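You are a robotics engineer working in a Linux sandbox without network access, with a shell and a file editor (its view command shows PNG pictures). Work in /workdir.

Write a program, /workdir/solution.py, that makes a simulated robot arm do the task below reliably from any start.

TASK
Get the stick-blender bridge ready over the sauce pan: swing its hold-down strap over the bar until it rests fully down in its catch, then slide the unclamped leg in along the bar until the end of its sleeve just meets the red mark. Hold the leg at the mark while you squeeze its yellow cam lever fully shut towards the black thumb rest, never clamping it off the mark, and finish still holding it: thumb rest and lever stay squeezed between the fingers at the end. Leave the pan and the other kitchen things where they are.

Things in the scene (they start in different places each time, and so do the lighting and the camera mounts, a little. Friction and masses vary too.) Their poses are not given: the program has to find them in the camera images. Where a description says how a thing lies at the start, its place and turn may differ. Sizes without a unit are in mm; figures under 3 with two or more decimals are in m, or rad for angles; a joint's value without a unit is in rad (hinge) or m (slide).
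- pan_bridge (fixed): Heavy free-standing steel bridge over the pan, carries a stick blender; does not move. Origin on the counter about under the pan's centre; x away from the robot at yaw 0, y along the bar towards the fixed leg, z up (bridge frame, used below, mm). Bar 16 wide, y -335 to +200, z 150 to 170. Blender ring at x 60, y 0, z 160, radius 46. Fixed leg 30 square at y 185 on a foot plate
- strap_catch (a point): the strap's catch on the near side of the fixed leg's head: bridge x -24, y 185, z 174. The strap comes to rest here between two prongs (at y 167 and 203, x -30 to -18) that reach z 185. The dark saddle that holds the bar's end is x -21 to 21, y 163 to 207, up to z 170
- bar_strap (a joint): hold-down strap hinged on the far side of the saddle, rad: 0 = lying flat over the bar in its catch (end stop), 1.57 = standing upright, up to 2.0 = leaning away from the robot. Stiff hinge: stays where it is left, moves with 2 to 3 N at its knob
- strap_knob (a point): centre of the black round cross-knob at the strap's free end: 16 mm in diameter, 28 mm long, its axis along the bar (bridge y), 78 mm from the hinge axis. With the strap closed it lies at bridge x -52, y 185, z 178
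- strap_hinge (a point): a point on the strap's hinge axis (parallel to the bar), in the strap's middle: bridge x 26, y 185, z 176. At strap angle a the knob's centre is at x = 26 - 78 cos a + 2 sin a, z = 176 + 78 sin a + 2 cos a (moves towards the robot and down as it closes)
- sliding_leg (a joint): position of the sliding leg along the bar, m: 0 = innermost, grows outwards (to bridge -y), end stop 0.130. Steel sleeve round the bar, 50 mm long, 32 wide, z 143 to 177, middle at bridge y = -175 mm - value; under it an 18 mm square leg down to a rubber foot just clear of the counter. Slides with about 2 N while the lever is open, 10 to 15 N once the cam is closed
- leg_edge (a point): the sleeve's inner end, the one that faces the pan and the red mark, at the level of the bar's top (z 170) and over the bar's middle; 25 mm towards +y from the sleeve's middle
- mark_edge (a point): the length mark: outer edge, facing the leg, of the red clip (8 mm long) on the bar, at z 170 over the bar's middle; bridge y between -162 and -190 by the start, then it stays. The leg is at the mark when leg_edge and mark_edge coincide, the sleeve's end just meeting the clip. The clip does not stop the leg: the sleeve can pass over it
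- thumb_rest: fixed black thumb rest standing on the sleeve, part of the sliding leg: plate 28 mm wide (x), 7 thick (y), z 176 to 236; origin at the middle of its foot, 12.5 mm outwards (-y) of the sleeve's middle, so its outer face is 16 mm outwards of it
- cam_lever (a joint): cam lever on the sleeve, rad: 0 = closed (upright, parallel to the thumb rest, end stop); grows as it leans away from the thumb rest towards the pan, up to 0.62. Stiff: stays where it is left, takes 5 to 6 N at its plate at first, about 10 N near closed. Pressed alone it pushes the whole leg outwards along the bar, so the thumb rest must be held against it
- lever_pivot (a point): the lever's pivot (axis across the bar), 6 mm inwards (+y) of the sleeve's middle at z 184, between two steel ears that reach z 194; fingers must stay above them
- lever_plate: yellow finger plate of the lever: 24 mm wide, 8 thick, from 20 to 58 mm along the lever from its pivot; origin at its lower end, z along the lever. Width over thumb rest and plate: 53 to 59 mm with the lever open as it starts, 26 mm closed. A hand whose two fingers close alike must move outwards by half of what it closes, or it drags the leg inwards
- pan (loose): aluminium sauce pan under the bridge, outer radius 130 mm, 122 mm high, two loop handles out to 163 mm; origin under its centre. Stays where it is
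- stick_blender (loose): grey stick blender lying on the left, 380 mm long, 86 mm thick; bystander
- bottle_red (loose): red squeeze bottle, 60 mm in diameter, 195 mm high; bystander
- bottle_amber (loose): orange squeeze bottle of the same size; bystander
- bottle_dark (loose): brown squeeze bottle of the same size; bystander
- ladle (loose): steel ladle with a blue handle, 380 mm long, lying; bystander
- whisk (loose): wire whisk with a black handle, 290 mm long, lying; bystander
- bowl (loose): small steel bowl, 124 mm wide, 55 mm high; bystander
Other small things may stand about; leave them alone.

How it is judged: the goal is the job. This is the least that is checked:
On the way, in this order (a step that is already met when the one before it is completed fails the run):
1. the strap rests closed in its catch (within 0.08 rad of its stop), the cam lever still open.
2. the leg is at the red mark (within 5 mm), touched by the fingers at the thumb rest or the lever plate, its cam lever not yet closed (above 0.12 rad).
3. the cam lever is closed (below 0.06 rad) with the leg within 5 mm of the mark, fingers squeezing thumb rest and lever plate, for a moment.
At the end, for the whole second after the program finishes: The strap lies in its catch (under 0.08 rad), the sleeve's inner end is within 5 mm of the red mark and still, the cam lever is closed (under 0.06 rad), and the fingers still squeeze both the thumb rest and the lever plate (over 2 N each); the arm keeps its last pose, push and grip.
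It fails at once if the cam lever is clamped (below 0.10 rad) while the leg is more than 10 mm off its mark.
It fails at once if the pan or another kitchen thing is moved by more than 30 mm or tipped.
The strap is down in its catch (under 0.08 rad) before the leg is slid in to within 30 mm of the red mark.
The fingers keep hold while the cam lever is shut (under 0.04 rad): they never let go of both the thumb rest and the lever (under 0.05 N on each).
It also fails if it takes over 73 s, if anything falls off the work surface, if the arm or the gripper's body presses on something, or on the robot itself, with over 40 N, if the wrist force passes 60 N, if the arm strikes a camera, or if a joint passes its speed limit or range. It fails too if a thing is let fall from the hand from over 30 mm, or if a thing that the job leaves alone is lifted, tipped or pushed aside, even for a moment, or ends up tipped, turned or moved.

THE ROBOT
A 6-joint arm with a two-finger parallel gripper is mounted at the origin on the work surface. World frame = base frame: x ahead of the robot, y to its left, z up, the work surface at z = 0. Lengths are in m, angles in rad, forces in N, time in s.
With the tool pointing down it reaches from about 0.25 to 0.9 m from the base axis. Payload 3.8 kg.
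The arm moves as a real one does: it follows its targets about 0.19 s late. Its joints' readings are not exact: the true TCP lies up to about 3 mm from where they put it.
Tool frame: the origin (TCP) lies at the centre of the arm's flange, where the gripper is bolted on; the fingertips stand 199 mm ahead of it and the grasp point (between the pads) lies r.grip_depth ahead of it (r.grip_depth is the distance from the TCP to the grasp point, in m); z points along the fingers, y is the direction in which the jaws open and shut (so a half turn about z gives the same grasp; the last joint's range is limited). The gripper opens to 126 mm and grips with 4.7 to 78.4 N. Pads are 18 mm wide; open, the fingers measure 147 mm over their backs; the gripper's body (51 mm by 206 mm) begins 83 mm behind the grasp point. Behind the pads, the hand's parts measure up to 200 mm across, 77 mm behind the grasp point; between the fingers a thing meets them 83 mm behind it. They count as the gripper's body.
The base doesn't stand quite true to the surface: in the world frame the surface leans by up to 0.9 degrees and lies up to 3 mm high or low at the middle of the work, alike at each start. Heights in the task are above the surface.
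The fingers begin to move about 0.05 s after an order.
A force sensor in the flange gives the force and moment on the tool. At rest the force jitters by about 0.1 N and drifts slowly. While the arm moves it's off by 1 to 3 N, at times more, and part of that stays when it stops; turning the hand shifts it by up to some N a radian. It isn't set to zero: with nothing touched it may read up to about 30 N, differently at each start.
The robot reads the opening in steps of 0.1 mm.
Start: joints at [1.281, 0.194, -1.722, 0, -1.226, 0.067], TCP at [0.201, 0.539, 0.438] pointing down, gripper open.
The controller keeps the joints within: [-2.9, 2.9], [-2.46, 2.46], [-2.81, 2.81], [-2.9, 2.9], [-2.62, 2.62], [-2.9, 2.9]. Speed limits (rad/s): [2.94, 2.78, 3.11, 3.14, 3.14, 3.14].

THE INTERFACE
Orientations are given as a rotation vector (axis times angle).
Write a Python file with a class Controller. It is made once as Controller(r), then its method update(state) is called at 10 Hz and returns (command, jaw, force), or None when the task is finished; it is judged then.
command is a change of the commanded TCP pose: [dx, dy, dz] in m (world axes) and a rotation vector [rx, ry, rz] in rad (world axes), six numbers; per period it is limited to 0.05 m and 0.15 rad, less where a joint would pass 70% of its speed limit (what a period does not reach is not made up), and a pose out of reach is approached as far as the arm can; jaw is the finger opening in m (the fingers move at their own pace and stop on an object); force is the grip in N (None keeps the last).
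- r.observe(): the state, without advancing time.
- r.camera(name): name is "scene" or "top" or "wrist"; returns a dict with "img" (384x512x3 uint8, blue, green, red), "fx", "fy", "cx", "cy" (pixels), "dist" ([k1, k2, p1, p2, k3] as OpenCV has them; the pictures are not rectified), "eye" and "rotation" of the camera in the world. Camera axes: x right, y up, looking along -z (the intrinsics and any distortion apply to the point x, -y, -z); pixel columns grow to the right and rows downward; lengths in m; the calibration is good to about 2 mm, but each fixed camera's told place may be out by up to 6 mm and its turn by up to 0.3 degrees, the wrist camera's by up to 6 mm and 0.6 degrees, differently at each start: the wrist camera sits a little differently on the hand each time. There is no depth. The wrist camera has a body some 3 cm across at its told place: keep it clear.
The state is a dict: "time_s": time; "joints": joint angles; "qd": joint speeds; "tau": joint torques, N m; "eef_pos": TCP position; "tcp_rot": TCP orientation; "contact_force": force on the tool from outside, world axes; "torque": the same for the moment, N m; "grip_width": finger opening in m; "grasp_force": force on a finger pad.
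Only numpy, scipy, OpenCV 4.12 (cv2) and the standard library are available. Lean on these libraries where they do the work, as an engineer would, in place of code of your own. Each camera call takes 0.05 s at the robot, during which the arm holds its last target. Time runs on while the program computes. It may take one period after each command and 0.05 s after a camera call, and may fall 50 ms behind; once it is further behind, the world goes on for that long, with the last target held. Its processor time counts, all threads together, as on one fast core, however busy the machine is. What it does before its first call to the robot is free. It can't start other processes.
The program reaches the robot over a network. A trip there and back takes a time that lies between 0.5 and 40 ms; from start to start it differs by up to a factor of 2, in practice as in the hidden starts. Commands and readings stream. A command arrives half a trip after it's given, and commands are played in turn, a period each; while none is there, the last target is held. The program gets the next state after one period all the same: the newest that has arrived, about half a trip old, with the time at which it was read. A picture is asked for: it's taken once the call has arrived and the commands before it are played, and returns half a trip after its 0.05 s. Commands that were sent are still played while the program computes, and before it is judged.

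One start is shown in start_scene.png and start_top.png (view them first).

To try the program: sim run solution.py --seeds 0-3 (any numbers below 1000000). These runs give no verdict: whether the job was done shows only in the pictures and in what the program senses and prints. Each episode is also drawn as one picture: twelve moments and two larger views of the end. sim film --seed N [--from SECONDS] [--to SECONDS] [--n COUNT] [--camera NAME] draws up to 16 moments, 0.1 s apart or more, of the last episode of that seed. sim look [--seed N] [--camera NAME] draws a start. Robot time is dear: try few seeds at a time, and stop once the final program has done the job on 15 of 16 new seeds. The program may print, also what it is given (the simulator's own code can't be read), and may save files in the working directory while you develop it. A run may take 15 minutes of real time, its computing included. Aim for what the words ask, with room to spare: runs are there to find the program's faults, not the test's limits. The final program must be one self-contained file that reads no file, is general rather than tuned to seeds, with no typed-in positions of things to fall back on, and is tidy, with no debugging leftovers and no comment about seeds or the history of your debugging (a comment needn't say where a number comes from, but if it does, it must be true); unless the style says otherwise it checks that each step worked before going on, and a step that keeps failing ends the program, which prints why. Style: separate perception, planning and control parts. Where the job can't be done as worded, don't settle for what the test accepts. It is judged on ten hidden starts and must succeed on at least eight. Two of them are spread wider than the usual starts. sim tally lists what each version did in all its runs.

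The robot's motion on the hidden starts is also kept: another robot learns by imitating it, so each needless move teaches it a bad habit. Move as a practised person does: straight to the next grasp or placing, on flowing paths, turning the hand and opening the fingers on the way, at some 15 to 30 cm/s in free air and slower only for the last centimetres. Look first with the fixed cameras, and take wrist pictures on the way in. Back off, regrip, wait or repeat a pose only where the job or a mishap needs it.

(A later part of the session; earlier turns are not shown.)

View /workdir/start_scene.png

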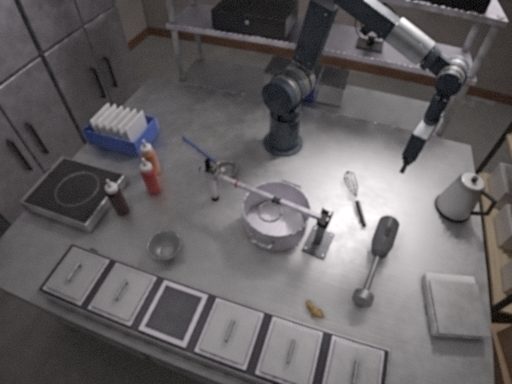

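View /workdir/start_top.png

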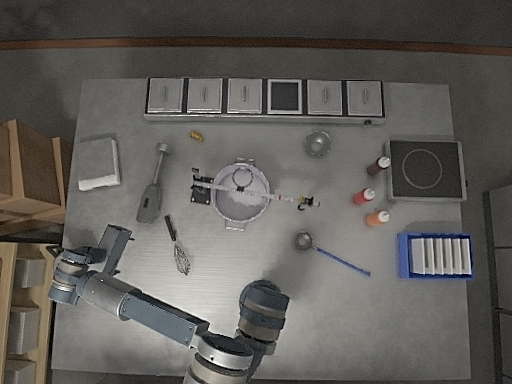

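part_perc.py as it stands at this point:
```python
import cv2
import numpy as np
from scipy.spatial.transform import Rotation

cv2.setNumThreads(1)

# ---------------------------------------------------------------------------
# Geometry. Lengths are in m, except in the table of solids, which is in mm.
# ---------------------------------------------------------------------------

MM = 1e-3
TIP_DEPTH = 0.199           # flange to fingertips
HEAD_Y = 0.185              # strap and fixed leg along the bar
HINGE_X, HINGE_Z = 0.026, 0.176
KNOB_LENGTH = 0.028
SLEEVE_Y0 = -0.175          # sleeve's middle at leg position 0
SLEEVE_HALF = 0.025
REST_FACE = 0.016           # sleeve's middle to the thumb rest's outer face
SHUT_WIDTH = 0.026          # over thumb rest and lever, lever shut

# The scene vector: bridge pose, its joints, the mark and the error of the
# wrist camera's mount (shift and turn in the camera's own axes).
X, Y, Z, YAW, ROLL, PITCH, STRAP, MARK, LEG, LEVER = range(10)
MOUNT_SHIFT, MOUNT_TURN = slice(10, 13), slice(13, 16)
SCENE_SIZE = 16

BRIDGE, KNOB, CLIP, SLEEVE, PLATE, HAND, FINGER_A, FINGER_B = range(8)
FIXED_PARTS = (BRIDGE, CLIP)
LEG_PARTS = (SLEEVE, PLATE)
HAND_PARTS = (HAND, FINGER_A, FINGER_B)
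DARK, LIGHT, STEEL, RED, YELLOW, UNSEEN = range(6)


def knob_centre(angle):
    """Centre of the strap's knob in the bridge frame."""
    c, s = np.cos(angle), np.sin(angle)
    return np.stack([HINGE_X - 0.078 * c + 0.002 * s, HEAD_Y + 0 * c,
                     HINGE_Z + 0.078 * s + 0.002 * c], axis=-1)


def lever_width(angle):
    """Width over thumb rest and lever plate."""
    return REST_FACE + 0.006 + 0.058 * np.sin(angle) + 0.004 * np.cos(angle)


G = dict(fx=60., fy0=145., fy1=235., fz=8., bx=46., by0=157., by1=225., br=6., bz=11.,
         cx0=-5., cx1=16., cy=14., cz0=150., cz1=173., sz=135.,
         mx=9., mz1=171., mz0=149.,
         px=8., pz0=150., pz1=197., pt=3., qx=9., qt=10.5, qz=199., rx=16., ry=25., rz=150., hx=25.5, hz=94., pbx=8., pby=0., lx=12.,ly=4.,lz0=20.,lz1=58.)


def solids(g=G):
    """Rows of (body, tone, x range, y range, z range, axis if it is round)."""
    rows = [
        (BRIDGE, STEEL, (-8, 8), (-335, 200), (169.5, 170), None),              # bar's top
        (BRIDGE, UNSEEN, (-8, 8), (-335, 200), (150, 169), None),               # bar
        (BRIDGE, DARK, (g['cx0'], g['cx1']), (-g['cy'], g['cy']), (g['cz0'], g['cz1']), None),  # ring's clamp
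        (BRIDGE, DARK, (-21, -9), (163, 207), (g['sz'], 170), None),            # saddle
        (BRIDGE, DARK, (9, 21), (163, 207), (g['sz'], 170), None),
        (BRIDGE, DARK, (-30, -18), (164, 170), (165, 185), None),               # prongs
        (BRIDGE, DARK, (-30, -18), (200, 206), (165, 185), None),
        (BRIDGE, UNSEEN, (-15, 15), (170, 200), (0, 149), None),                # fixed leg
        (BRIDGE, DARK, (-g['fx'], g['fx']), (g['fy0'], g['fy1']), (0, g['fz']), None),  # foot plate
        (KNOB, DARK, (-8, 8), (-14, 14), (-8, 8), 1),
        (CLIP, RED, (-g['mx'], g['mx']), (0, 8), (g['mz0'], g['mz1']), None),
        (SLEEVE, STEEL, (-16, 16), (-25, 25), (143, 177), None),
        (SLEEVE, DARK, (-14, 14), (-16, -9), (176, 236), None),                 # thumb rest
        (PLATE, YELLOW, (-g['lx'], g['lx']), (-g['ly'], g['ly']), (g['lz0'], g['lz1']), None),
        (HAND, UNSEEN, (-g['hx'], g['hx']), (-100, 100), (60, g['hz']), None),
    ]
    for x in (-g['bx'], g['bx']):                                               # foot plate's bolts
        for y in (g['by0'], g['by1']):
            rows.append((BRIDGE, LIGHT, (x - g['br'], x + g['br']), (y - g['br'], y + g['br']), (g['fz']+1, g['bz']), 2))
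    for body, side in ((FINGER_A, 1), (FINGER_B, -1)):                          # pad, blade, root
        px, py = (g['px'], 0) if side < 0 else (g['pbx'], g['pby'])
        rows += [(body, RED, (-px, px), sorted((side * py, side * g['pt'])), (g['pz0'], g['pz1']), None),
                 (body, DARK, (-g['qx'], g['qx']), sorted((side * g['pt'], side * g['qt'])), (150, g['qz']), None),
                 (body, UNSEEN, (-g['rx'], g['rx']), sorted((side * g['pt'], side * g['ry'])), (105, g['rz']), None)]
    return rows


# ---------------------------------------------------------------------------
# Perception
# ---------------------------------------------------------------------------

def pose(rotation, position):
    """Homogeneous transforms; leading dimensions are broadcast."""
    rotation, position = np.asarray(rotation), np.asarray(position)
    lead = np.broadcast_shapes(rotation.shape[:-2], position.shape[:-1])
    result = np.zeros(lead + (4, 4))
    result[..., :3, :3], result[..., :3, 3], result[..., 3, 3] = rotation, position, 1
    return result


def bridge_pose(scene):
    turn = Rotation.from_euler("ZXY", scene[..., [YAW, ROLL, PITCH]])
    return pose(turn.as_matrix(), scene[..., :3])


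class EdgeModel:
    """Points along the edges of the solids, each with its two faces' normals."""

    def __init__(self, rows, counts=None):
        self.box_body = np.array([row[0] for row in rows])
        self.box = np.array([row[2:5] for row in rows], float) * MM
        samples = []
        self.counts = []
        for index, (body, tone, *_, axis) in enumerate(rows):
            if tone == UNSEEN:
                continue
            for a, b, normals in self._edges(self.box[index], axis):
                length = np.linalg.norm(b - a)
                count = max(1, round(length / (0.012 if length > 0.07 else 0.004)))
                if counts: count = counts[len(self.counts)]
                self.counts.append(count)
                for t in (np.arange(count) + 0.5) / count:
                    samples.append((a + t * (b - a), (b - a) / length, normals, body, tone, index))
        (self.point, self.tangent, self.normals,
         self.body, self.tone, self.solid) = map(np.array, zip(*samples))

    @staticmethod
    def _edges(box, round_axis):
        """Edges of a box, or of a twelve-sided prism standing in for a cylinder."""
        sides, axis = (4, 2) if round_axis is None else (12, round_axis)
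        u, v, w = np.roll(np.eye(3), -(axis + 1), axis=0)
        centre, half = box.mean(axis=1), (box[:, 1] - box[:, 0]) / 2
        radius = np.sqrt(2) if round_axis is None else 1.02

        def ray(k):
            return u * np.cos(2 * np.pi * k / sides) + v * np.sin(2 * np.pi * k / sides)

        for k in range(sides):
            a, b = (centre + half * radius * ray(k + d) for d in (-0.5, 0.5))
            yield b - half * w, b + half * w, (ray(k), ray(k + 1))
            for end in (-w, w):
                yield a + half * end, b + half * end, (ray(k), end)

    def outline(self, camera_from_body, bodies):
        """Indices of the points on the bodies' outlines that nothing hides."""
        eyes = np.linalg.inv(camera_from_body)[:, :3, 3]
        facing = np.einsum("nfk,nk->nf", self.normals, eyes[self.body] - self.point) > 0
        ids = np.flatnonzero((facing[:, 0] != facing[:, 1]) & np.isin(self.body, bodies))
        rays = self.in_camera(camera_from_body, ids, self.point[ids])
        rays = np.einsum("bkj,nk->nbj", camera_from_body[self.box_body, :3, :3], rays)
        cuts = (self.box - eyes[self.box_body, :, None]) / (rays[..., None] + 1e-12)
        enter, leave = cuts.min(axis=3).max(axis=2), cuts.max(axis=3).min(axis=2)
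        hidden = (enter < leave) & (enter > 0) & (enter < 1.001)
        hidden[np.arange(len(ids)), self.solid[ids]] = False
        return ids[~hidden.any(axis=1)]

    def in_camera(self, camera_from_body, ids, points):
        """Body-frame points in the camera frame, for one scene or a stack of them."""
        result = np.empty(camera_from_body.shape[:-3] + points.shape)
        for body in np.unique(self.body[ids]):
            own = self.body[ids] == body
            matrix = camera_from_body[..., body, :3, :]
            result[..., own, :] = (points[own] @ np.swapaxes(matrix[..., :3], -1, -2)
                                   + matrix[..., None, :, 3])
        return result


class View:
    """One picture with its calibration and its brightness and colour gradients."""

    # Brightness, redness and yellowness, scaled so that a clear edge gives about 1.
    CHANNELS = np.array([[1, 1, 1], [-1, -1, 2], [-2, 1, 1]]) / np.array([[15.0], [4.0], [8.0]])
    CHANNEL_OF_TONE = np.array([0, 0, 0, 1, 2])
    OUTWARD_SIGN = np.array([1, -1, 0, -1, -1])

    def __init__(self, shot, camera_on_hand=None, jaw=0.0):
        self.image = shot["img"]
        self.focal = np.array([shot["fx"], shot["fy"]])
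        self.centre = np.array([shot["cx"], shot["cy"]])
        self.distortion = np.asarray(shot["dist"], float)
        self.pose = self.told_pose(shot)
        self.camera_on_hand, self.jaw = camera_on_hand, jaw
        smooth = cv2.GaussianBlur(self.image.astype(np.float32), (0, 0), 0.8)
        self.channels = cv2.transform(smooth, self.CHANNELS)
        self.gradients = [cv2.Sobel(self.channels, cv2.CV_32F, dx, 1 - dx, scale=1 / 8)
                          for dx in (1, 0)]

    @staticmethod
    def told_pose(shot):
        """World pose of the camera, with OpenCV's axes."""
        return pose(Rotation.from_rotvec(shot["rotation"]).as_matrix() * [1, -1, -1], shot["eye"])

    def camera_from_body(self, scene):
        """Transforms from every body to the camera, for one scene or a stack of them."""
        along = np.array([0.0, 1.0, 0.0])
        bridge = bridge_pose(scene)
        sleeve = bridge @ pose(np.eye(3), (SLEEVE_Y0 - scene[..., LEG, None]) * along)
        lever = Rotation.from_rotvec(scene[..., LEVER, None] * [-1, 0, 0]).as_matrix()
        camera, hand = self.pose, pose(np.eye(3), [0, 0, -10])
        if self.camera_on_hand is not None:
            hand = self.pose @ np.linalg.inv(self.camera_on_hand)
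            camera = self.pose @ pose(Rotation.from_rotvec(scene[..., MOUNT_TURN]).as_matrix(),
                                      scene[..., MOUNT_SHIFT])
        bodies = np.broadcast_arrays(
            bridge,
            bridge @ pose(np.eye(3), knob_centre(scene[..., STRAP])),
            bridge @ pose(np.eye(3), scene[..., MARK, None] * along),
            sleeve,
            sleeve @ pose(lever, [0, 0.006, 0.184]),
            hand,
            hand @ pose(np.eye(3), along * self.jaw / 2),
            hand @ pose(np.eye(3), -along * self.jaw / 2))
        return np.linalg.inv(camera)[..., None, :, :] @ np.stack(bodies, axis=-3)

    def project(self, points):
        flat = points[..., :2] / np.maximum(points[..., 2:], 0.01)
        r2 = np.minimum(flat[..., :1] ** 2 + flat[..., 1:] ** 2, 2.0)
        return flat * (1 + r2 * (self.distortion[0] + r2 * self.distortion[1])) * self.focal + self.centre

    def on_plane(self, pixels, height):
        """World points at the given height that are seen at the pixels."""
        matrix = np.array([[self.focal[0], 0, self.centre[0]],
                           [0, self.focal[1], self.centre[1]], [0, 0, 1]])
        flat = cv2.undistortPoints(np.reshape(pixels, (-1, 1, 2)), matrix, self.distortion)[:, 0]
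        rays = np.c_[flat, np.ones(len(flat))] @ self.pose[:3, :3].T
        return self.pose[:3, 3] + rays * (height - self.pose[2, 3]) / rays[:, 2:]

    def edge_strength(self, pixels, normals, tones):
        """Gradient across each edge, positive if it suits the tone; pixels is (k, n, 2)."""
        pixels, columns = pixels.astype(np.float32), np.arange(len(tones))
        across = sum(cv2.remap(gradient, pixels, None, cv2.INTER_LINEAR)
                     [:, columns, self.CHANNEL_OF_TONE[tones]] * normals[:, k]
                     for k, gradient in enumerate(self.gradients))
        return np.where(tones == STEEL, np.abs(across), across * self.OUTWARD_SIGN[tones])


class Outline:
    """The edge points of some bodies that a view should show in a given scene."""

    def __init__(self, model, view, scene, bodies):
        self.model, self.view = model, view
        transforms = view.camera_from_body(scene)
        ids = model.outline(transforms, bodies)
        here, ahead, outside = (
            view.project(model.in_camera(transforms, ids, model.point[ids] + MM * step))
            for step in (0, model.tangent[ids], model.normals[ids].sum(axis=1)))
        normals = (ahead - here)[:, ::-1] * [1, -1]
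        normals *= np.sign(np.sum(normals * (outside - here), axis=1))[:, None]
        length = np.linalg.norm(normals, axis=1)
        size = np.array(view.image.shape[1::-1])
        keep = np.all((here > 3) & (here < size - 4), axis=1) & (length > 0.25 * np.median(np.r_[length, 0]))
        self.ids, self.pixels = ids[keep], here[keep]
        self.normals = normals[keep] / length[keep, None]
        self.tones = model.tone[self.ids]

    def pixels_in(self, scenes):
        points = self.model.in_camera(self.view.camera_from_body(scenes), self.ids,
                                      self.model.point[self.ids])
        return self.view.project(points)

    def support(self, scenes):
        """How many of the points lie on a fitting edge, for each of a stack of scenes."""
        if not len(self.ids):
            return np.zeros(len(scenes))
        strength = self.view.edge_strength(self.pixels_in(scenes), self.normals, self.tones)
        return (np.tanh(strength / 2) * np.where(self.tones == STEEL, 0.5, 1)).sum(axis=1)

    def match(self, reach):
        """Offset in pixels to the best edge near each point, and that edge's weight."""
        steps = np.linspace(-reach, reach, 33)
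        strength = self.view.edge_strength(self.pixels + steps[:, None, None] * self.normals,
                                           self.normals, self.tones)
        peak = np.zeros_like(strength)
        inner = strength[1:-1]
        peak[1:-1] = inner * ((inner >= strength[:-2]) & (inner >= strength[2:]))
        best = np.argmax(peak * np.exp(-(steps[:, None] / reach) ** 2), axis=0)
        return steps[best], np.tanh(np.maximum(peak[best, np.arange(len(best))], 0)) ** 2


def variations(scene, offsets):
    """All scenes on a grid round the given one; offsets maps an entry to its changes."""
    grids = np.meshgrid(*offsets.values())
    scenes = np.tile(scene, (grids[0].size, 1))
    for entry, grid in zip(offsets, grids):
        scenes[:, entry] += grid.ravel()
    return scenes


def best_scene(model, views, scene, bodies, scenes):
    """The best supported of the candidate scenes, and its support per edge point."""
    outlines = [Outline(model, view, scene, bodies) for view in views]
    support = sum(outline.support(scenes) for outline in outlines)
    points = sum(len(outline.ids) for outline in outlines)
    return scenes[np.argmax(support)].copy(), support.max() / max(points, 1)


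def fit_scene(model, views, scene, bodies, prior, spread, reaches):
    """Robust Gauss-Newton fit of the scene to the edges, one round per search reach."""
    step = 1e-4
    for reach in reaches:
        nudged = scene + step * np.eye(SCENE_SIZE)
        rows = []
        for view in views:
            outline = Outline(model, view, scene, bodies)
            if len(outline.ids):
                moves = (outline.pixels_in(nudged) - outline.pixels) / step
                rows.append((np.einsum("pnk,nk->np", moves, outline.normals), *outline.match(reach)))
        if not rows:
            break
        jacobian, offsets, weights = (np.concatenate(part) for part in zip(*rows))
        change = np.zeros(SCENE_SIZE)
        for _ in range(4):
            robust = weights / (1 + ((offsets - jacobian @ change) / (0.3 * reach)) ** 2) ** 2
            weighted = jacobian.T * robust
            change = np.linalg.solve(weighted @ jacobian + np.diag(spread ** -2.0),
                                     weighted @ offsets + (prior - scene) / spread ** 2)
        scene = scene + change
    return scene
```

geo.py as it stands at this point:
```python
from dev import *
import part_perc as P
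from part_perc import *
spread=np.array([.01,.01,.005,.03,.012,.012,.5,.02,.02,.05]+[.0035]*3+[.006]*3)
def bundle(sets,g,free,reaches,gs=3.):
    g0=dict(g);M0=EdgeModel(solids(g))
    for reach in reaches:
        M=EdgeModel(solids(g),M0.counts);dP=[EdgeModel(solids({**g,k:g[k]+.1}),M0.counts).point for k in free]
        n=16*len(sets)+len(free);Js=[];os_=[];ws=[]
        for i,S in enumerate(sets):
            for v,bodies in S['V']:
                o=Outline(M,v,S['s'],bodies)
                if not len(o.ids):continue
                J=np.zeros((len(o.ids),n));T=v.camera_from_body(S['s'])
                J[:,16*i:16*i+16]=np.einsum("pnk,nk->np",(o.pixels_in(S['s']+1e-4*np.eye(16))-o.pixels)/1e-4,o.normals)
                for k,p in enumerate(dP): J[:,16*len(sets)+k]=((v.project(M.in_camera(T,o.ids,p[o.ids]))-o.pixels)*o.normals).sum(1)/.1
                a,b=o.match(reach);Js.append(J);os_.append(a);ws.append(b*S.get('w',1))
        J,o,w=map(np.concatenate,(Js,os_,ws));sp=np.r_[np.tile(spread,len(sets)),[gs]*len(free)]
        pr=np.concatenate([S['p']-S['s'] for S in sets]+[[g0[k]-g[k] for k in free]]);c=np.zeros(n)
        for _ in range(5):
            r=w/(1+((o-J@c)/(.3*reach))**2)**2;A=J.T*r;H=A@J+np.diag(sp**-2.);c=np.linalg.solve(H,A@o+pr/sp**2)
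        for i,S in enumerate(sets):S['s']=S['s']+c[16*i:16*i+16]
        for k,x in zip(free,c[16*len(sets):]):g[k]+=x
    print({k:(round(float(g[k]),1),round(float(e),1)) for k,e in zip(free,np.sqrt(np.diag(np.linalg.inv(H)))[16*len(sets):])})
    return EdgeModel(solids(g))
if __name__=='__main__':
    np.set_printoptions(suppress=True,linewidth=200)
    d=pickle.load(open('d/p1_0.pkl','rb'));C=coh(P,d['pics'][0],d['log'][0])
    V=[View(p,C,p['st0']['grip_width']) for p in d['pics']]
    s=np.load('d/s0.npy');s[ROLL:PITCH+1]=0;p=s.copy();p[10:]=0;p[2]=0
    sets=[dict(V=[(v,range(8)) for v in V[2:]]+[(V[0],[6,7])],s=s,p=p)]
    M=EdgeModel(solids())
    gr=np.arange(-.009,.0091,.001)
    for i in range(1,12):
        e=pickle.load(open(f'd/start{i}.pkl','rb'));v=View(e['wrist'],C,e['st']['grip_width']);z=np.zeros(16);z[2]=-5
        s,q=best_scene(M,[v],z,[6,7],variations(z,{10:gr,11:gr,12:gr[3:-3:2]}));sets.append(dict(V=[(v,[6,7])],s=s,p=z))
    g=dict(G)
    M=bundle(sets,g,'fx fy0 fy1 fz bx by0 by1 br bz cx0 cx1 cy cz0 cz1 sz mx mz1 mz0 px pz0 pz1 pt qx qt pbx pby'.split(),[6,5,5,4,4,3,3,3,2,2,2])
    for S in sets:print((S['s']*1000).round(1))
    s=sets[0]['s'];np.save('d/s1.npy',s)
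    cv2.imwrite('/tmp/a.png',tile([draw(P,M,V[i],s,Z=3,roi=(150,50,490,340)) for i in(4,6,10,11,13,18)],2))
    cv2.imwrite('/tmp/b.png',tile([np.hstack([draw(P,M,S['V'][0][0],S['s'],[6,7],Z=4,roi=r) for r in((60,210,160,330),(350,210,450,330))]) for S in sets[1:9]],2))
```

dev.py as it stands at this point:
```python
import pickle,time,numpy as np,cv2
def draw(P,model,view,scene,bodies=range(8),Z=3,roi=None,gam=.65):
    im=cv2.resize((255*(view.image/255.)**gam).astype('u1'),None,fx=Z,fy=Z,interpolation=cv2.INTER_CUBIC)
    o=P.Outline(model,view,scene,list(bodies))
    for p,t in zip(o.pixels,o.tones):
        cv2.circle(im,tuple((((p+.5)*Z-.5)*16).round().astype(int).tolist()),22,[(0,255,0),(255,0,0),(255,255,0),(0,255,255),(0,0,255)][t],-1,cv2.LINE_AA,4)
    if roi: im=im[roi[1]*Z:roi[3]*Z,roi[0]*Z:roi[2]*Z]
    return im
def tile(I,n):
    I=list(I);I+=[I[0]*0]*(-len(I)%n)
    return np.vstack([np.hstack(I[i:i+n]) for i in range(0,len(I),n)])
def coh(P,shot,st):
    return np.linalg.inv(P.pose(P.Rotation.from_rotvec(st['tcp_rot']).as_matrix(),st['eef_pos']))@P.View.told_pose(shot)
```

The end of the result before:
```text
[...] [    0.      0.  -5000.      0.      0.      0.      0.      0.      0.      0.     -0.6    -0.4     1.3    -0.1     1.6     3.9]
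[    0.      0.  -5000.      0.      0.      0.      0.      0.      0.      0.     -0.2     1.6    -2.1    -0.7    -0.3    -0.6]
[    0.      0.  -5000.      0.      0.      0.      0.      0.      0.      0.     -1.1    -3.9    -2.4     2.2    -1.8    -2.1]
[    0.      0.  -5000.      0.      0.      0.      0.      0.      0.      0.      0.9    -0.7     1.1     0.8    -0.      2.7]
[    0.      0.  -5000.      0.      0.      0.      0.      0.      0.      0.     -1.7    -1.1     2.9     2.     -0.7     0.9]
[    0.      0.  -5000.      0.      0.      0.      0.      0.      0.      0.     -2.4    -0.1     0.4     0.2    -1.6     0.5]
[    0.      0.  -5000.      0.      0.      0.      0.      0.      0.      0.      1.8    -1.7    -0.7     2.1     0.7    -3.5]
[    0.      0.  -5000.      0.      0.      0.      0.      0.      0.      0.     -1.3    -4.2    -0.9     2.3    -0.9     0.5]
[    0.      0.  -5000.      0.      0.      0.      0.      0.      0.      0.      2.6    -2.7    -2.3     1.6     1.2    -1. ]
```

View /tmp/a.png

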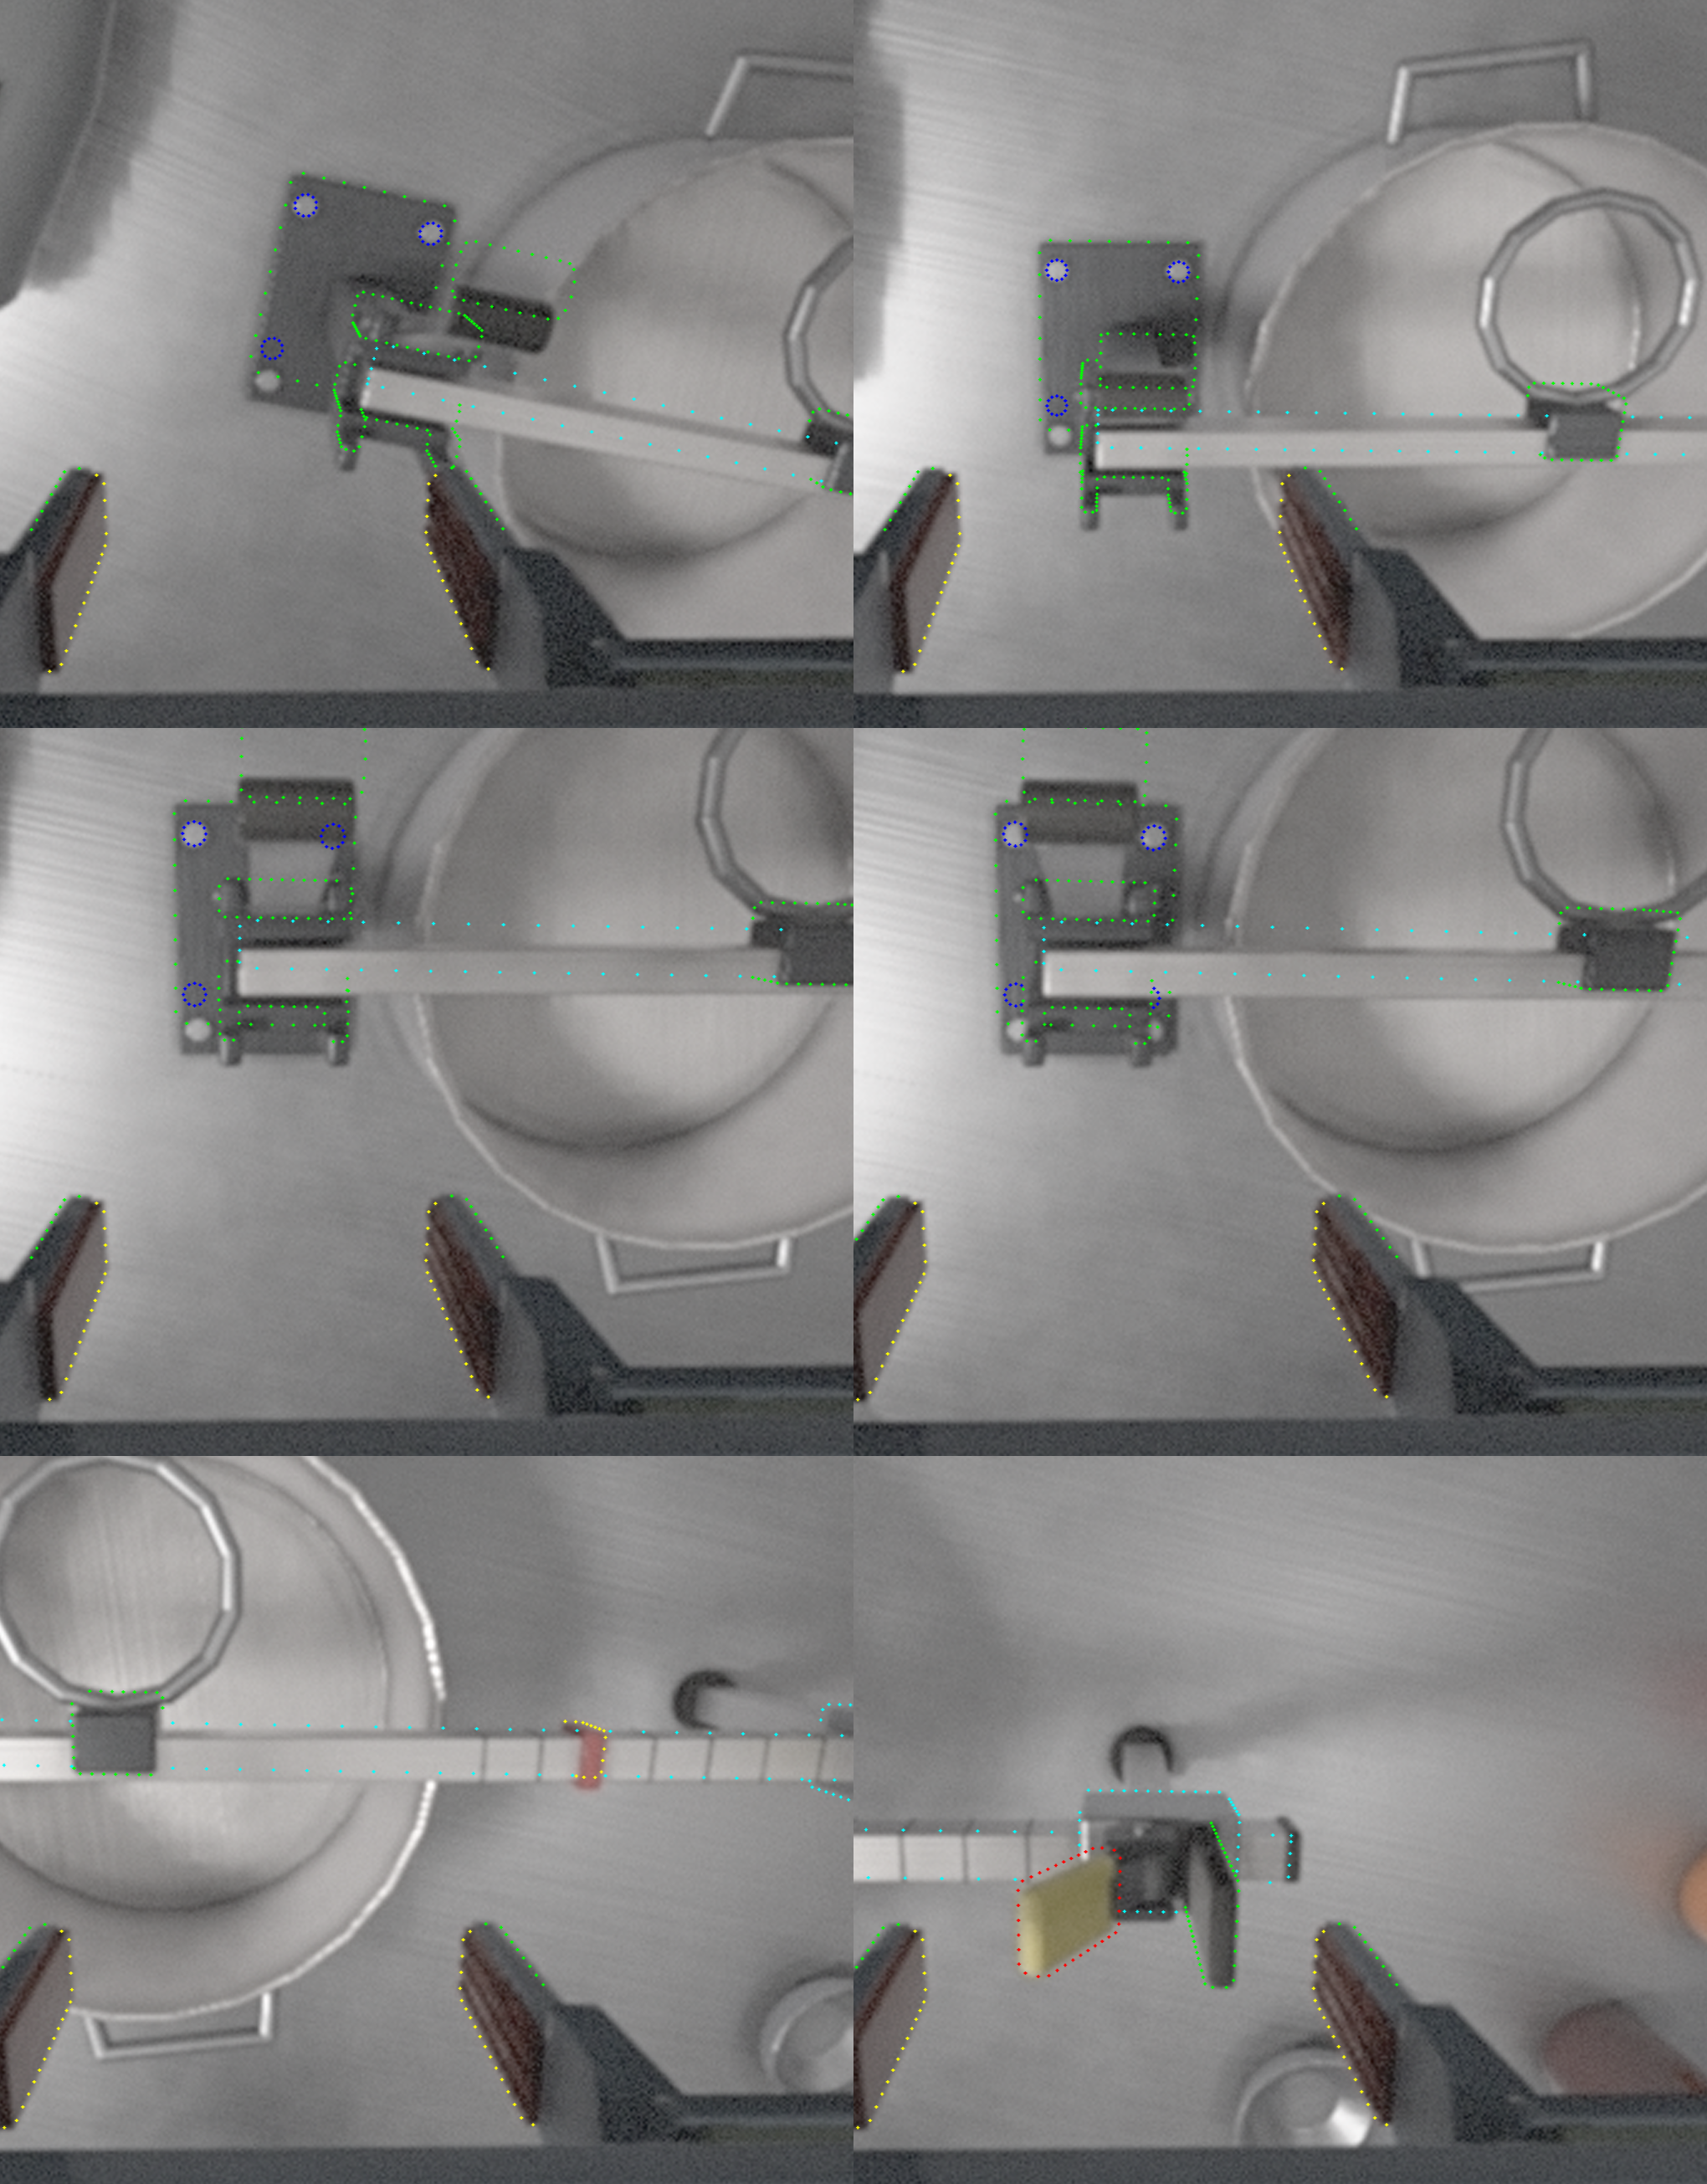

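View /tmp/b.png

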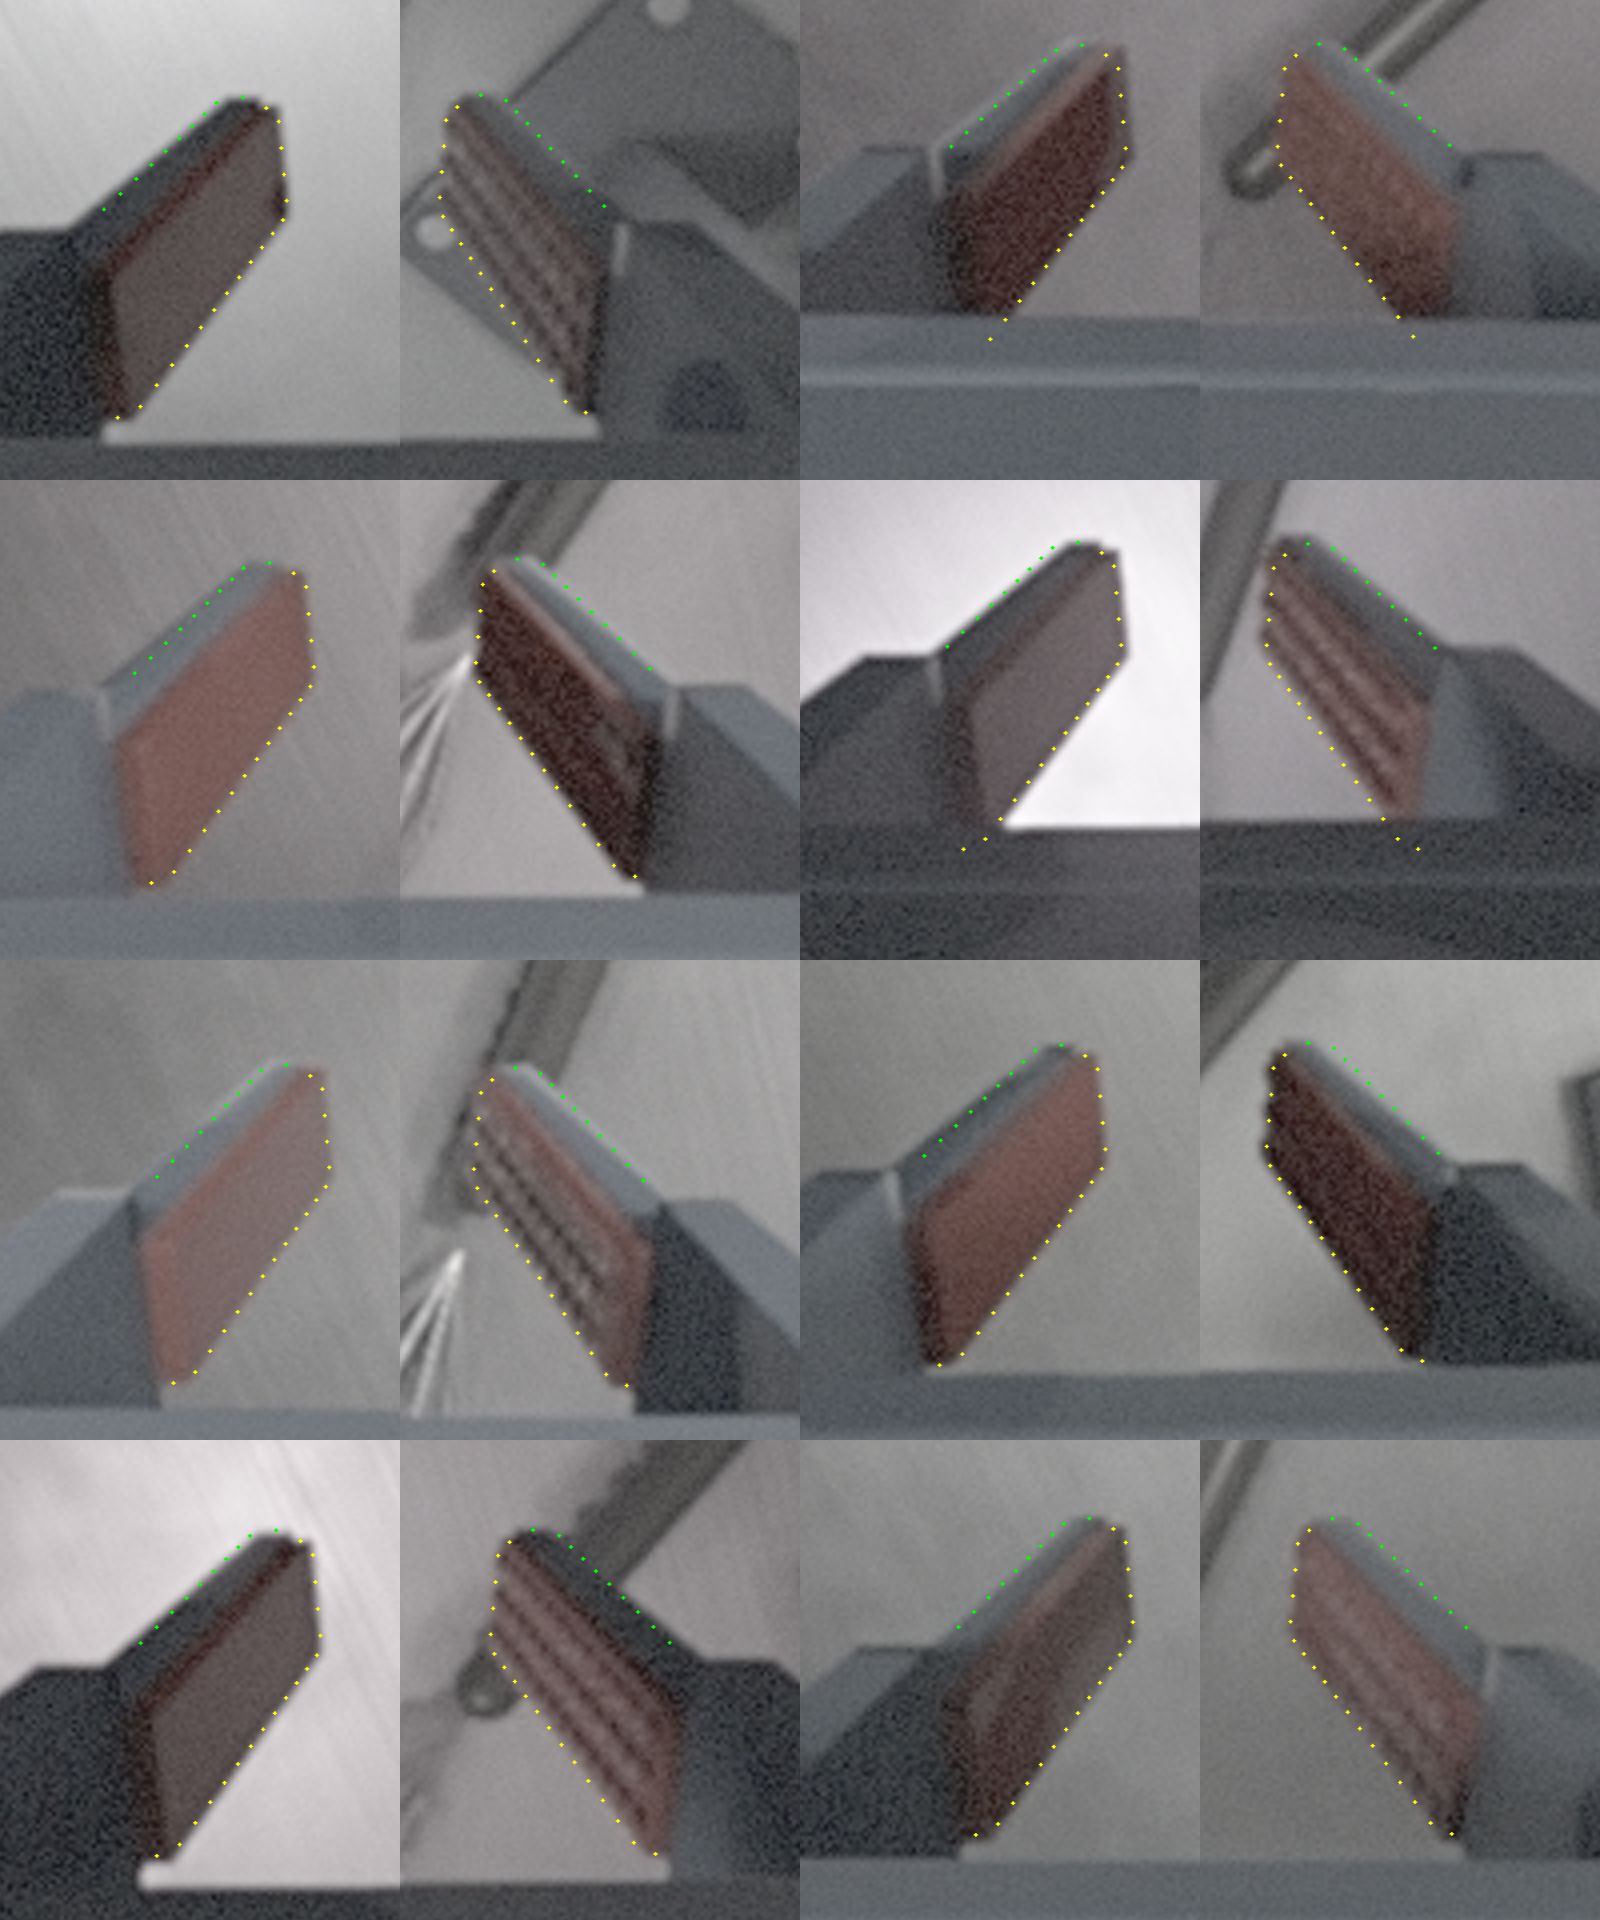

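```bash
cd /workdir; python3 - <<'E'
s=open('part_perc.py').read()
s=s.replace("fx=60., fy0=145., fy1=235., fz=8., bx=46., by0=157., by1=225.","fx0=-58., fx1=62., fy0=144., fy1=235., fz=8., bx0=-46., bx1=46., by0=156., by1=225.")
s=s.replace("(-g['fx'], g['fx'])","(g['fx0'], g['fx1'])").replace("(-g['bx'], g['bx'])","(g['bx0'], g['bx1'])")
s=s.replace("px=8., pz0=150., pz1=197., pt=3., qx=9., qt=10.5","px=8., pz0=148., pz1=196., pt=3., qx=8.5, qt=8.5")
s=s.replace("DARK, LIGHT, STEEL, RED, YELLOW, UNSEEN = range(6)","DARK, LIGHT, STEEL, RED, YELLOW, PAD, UNSEEN = range(7)").replace("(body, RED,","(body, PAD,")
s=s.replace("""    # Brightness, redness and yellowness, scaled so that a clear edge gives about 1.
    CHANNELS = np.array([[1, 1, 1], [-1, -1, 2], [-2, 1, 1]]) / np.array([[15.0], [4.0], [8.0]])
    CHANNEL_OF_TONE = np.array([0, 0, 0, 1, 2])
    OUTWARD_SIGN = np.array([1, -1, 0, -1, -1])""","""    # Per tone, the mix of blue, green and red that rises on leaving such a solid,
    # scaled so that a faint edge gives about 1.
    BRIGHTNESS, REDNESS = np.array([1, 1, 1]) / 15, np.array([-1, -1, 2]) / 4
    YELLOWNESS = np.array([-2, 1, 1]) / 8
    MIXES = np.array([BRIGHTNESS, -BRIGHTNESS, BRIGHTNESS, -REDNESS, -YELLOWNESS,
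                      BRIGHTNESS - REDNESS], np.float32)""")
s=s.replace("""        self.channels = cv2.transform(smooth, self.CHANNELS)
        self.gradients = [cv2.Sobel(self.channels,""","""        self.gradients = [cv2.Sobel(smooth,""")
a=s.index("        pixels, columns = pixels.astype");b=s.index("class Outline")
s=s[:a]+"""        pixels = pixels.astype(np.float32)
        across = sum(np.einsum("knc,nc->kn", cv2.remap(gradient, pixels, None, cv2.INTER_LINEAR),
                               self.MIXES[tones] * normals[:, k, None].astype(np.float32))
                     for k, gradient in enumerate(self.gradients))
        return np.where(tones == STEEL, np.abs(across), across)


"""+s[b:]
open('part_perc.py','w').write(s)
s=open('geo.py').read()
s=s.replace("s[ROLL:PITCH+1]=0;","s[0]-=.0063;s[1]-=.0013;s[ROLL:PITCH+1]=0;").replace("'fx fy0 fy1 fz bx by0","'fx0 fx1 fy0 fy1 fz bx0 bx1 by0").replace("pbx pby'","pbx pby lx ly lz0 lz1'")
s=s.replace("[6,5,5,4,4,3,3,3,2,2,2]","[5,5,4,4,4,4,3,3,3,2,2,2,2]")
open('geo.py','w').write(s)
s=open('dev.py').read()
s=s.replace("(0,0,255)][t]","(0,0,255),(255,0,255)][t]")
open('dev.py','w').write(s)
E
python3 geo.py
```

View /tmp/a.png

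```text
{'fx0': (-64.2, 0.5), 'fx1': (65.6, 0.5), 'fy0': (141.5, 0.4), 'fy1': (236.5, 0.3), 'fz': (12.1, 0.7), 'bx0': (-50.1, 0.5), 'bx1': (49.9, 0.4), 'by0': (156.3, 0.3), 'by1': (226.3, 0.2), 'br': (5.8, 0.1), 'bz': (13.6, 0.7), 'cx0': (-4.0, 0.2), 'cx1': (16.2, 0.2), 'cy': (14.5, 0.3), 'cz0': (149.7, 0.7), 'cz1': (172.7, 0.5), 'sz': (141.1, 0.6), 'mx': (9.9, 0.2), 'mz1': (171.8, 0.6), 'mz0': (146.7, 2.0), 'px': (8.8, 0.1), 'pz0': (148.2, 0.7), 'pz1': (197.6, 0.7), 'pt': (2.1, 0.1), 'qx': (8.0, 0.3), 'qt': (8.6, 0.2), 'pbx': (7.9, 0.1), 'pby': (0.9, 0.1), 'lx': (10.5, 0.2), 'ly': (2.6, 0.2), 'lz0': (21.2, 0.6), 'lz1': (57.2, 0.6)}
[ 434.5  131.7    1.1  213.9   -5.    -8.9 1837.  -171.6  116.4  549.9   -3.9   -2.7   -0.2    5.7   11.5   -2.1]
[    0.      0.  -5000.      0.      0.      0.      0.      0.      0.      0.      3.4    -2.      0.4     2.3     2.3     2.2]
[    0.      0.  -5000.      0.      0.      0.      0.      0.      0.      0.     -0.8     3.8    -0.1    -1.2    -0.9    -1.4]
[    0.      0.  -5000.      0.      0.      0.      0.      0.      0.      0.     -0.2    -0.4     1.7     0.4     1.4     0.6]
[    0.      0.  -5000.      0.      0.      0.      0.      0.      0.      0.     -0.2     2.1    -3.7    -0.5     0.6     2.9]
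[    0.      0.  -5000.      0.      0.      0.      0.      0.      0.      0.     -0.7    -3.7    -2.      1.6    -2.6    -2.8]
[    0.      0.  -5000.      0.      0.      0.      0.      0.      0.      0.      1.4    -0.7     0.7     1.     -0.3    -0.3]
[    0.      0.  -5000.      0.      0.      0.      0.      0.      0.      0.     -1.5    -1.      3.2     2.     -0.3     2.3]
[    0.      0.  -5000.      0.      0.      0.      0.      0.      0.      0.     -2.2    -0.3     0.7     0.4    -1.4    -1.1]
[    0.      0.  -5000.      0.      0.      0.      0.      0.      0.      0.      2.3    -1.6     0.3     1.6    -1.7    -4.5]
[    0.      0.  -5000.      0.      0.      0.      0.      0.      0.      0.     -1.5    -3.7    -3.4     2.5    -3.8    -5.2]
[    0.      0.  -5000.      0.      0.      0.      0.      0.      0.      0.      3.3    -2.5    -4.      0.5     2.8     1.5]
```

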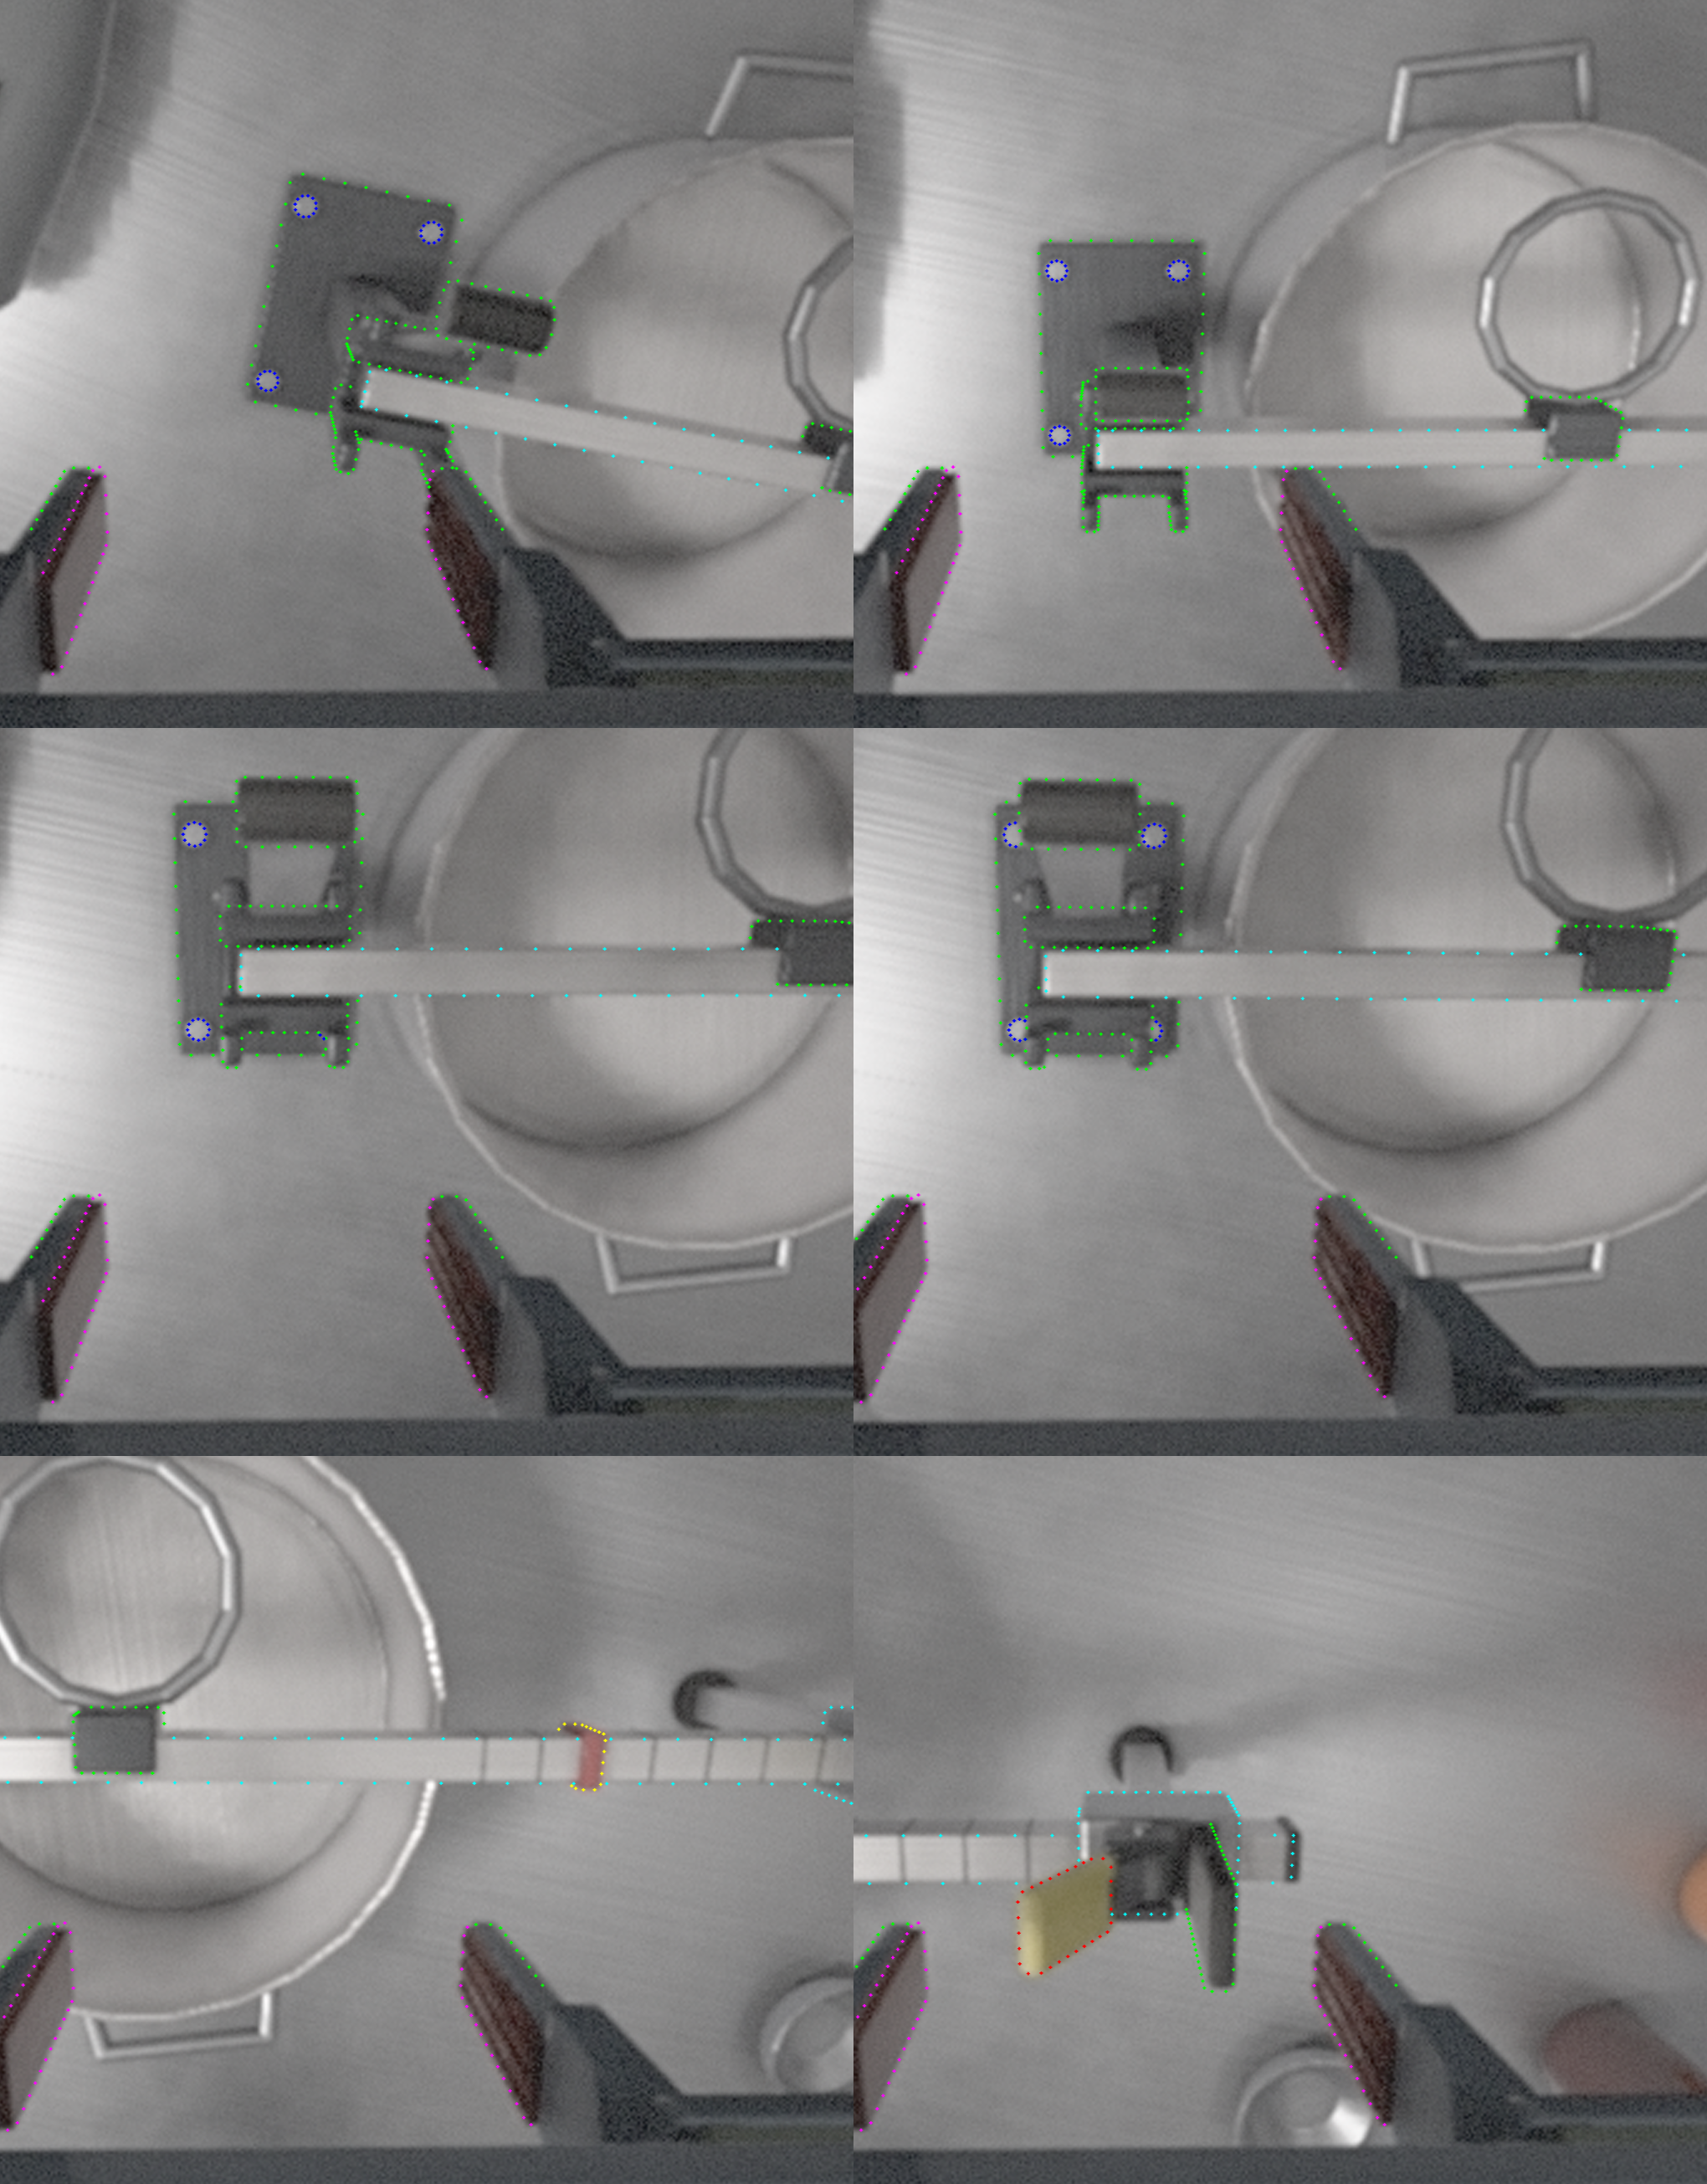

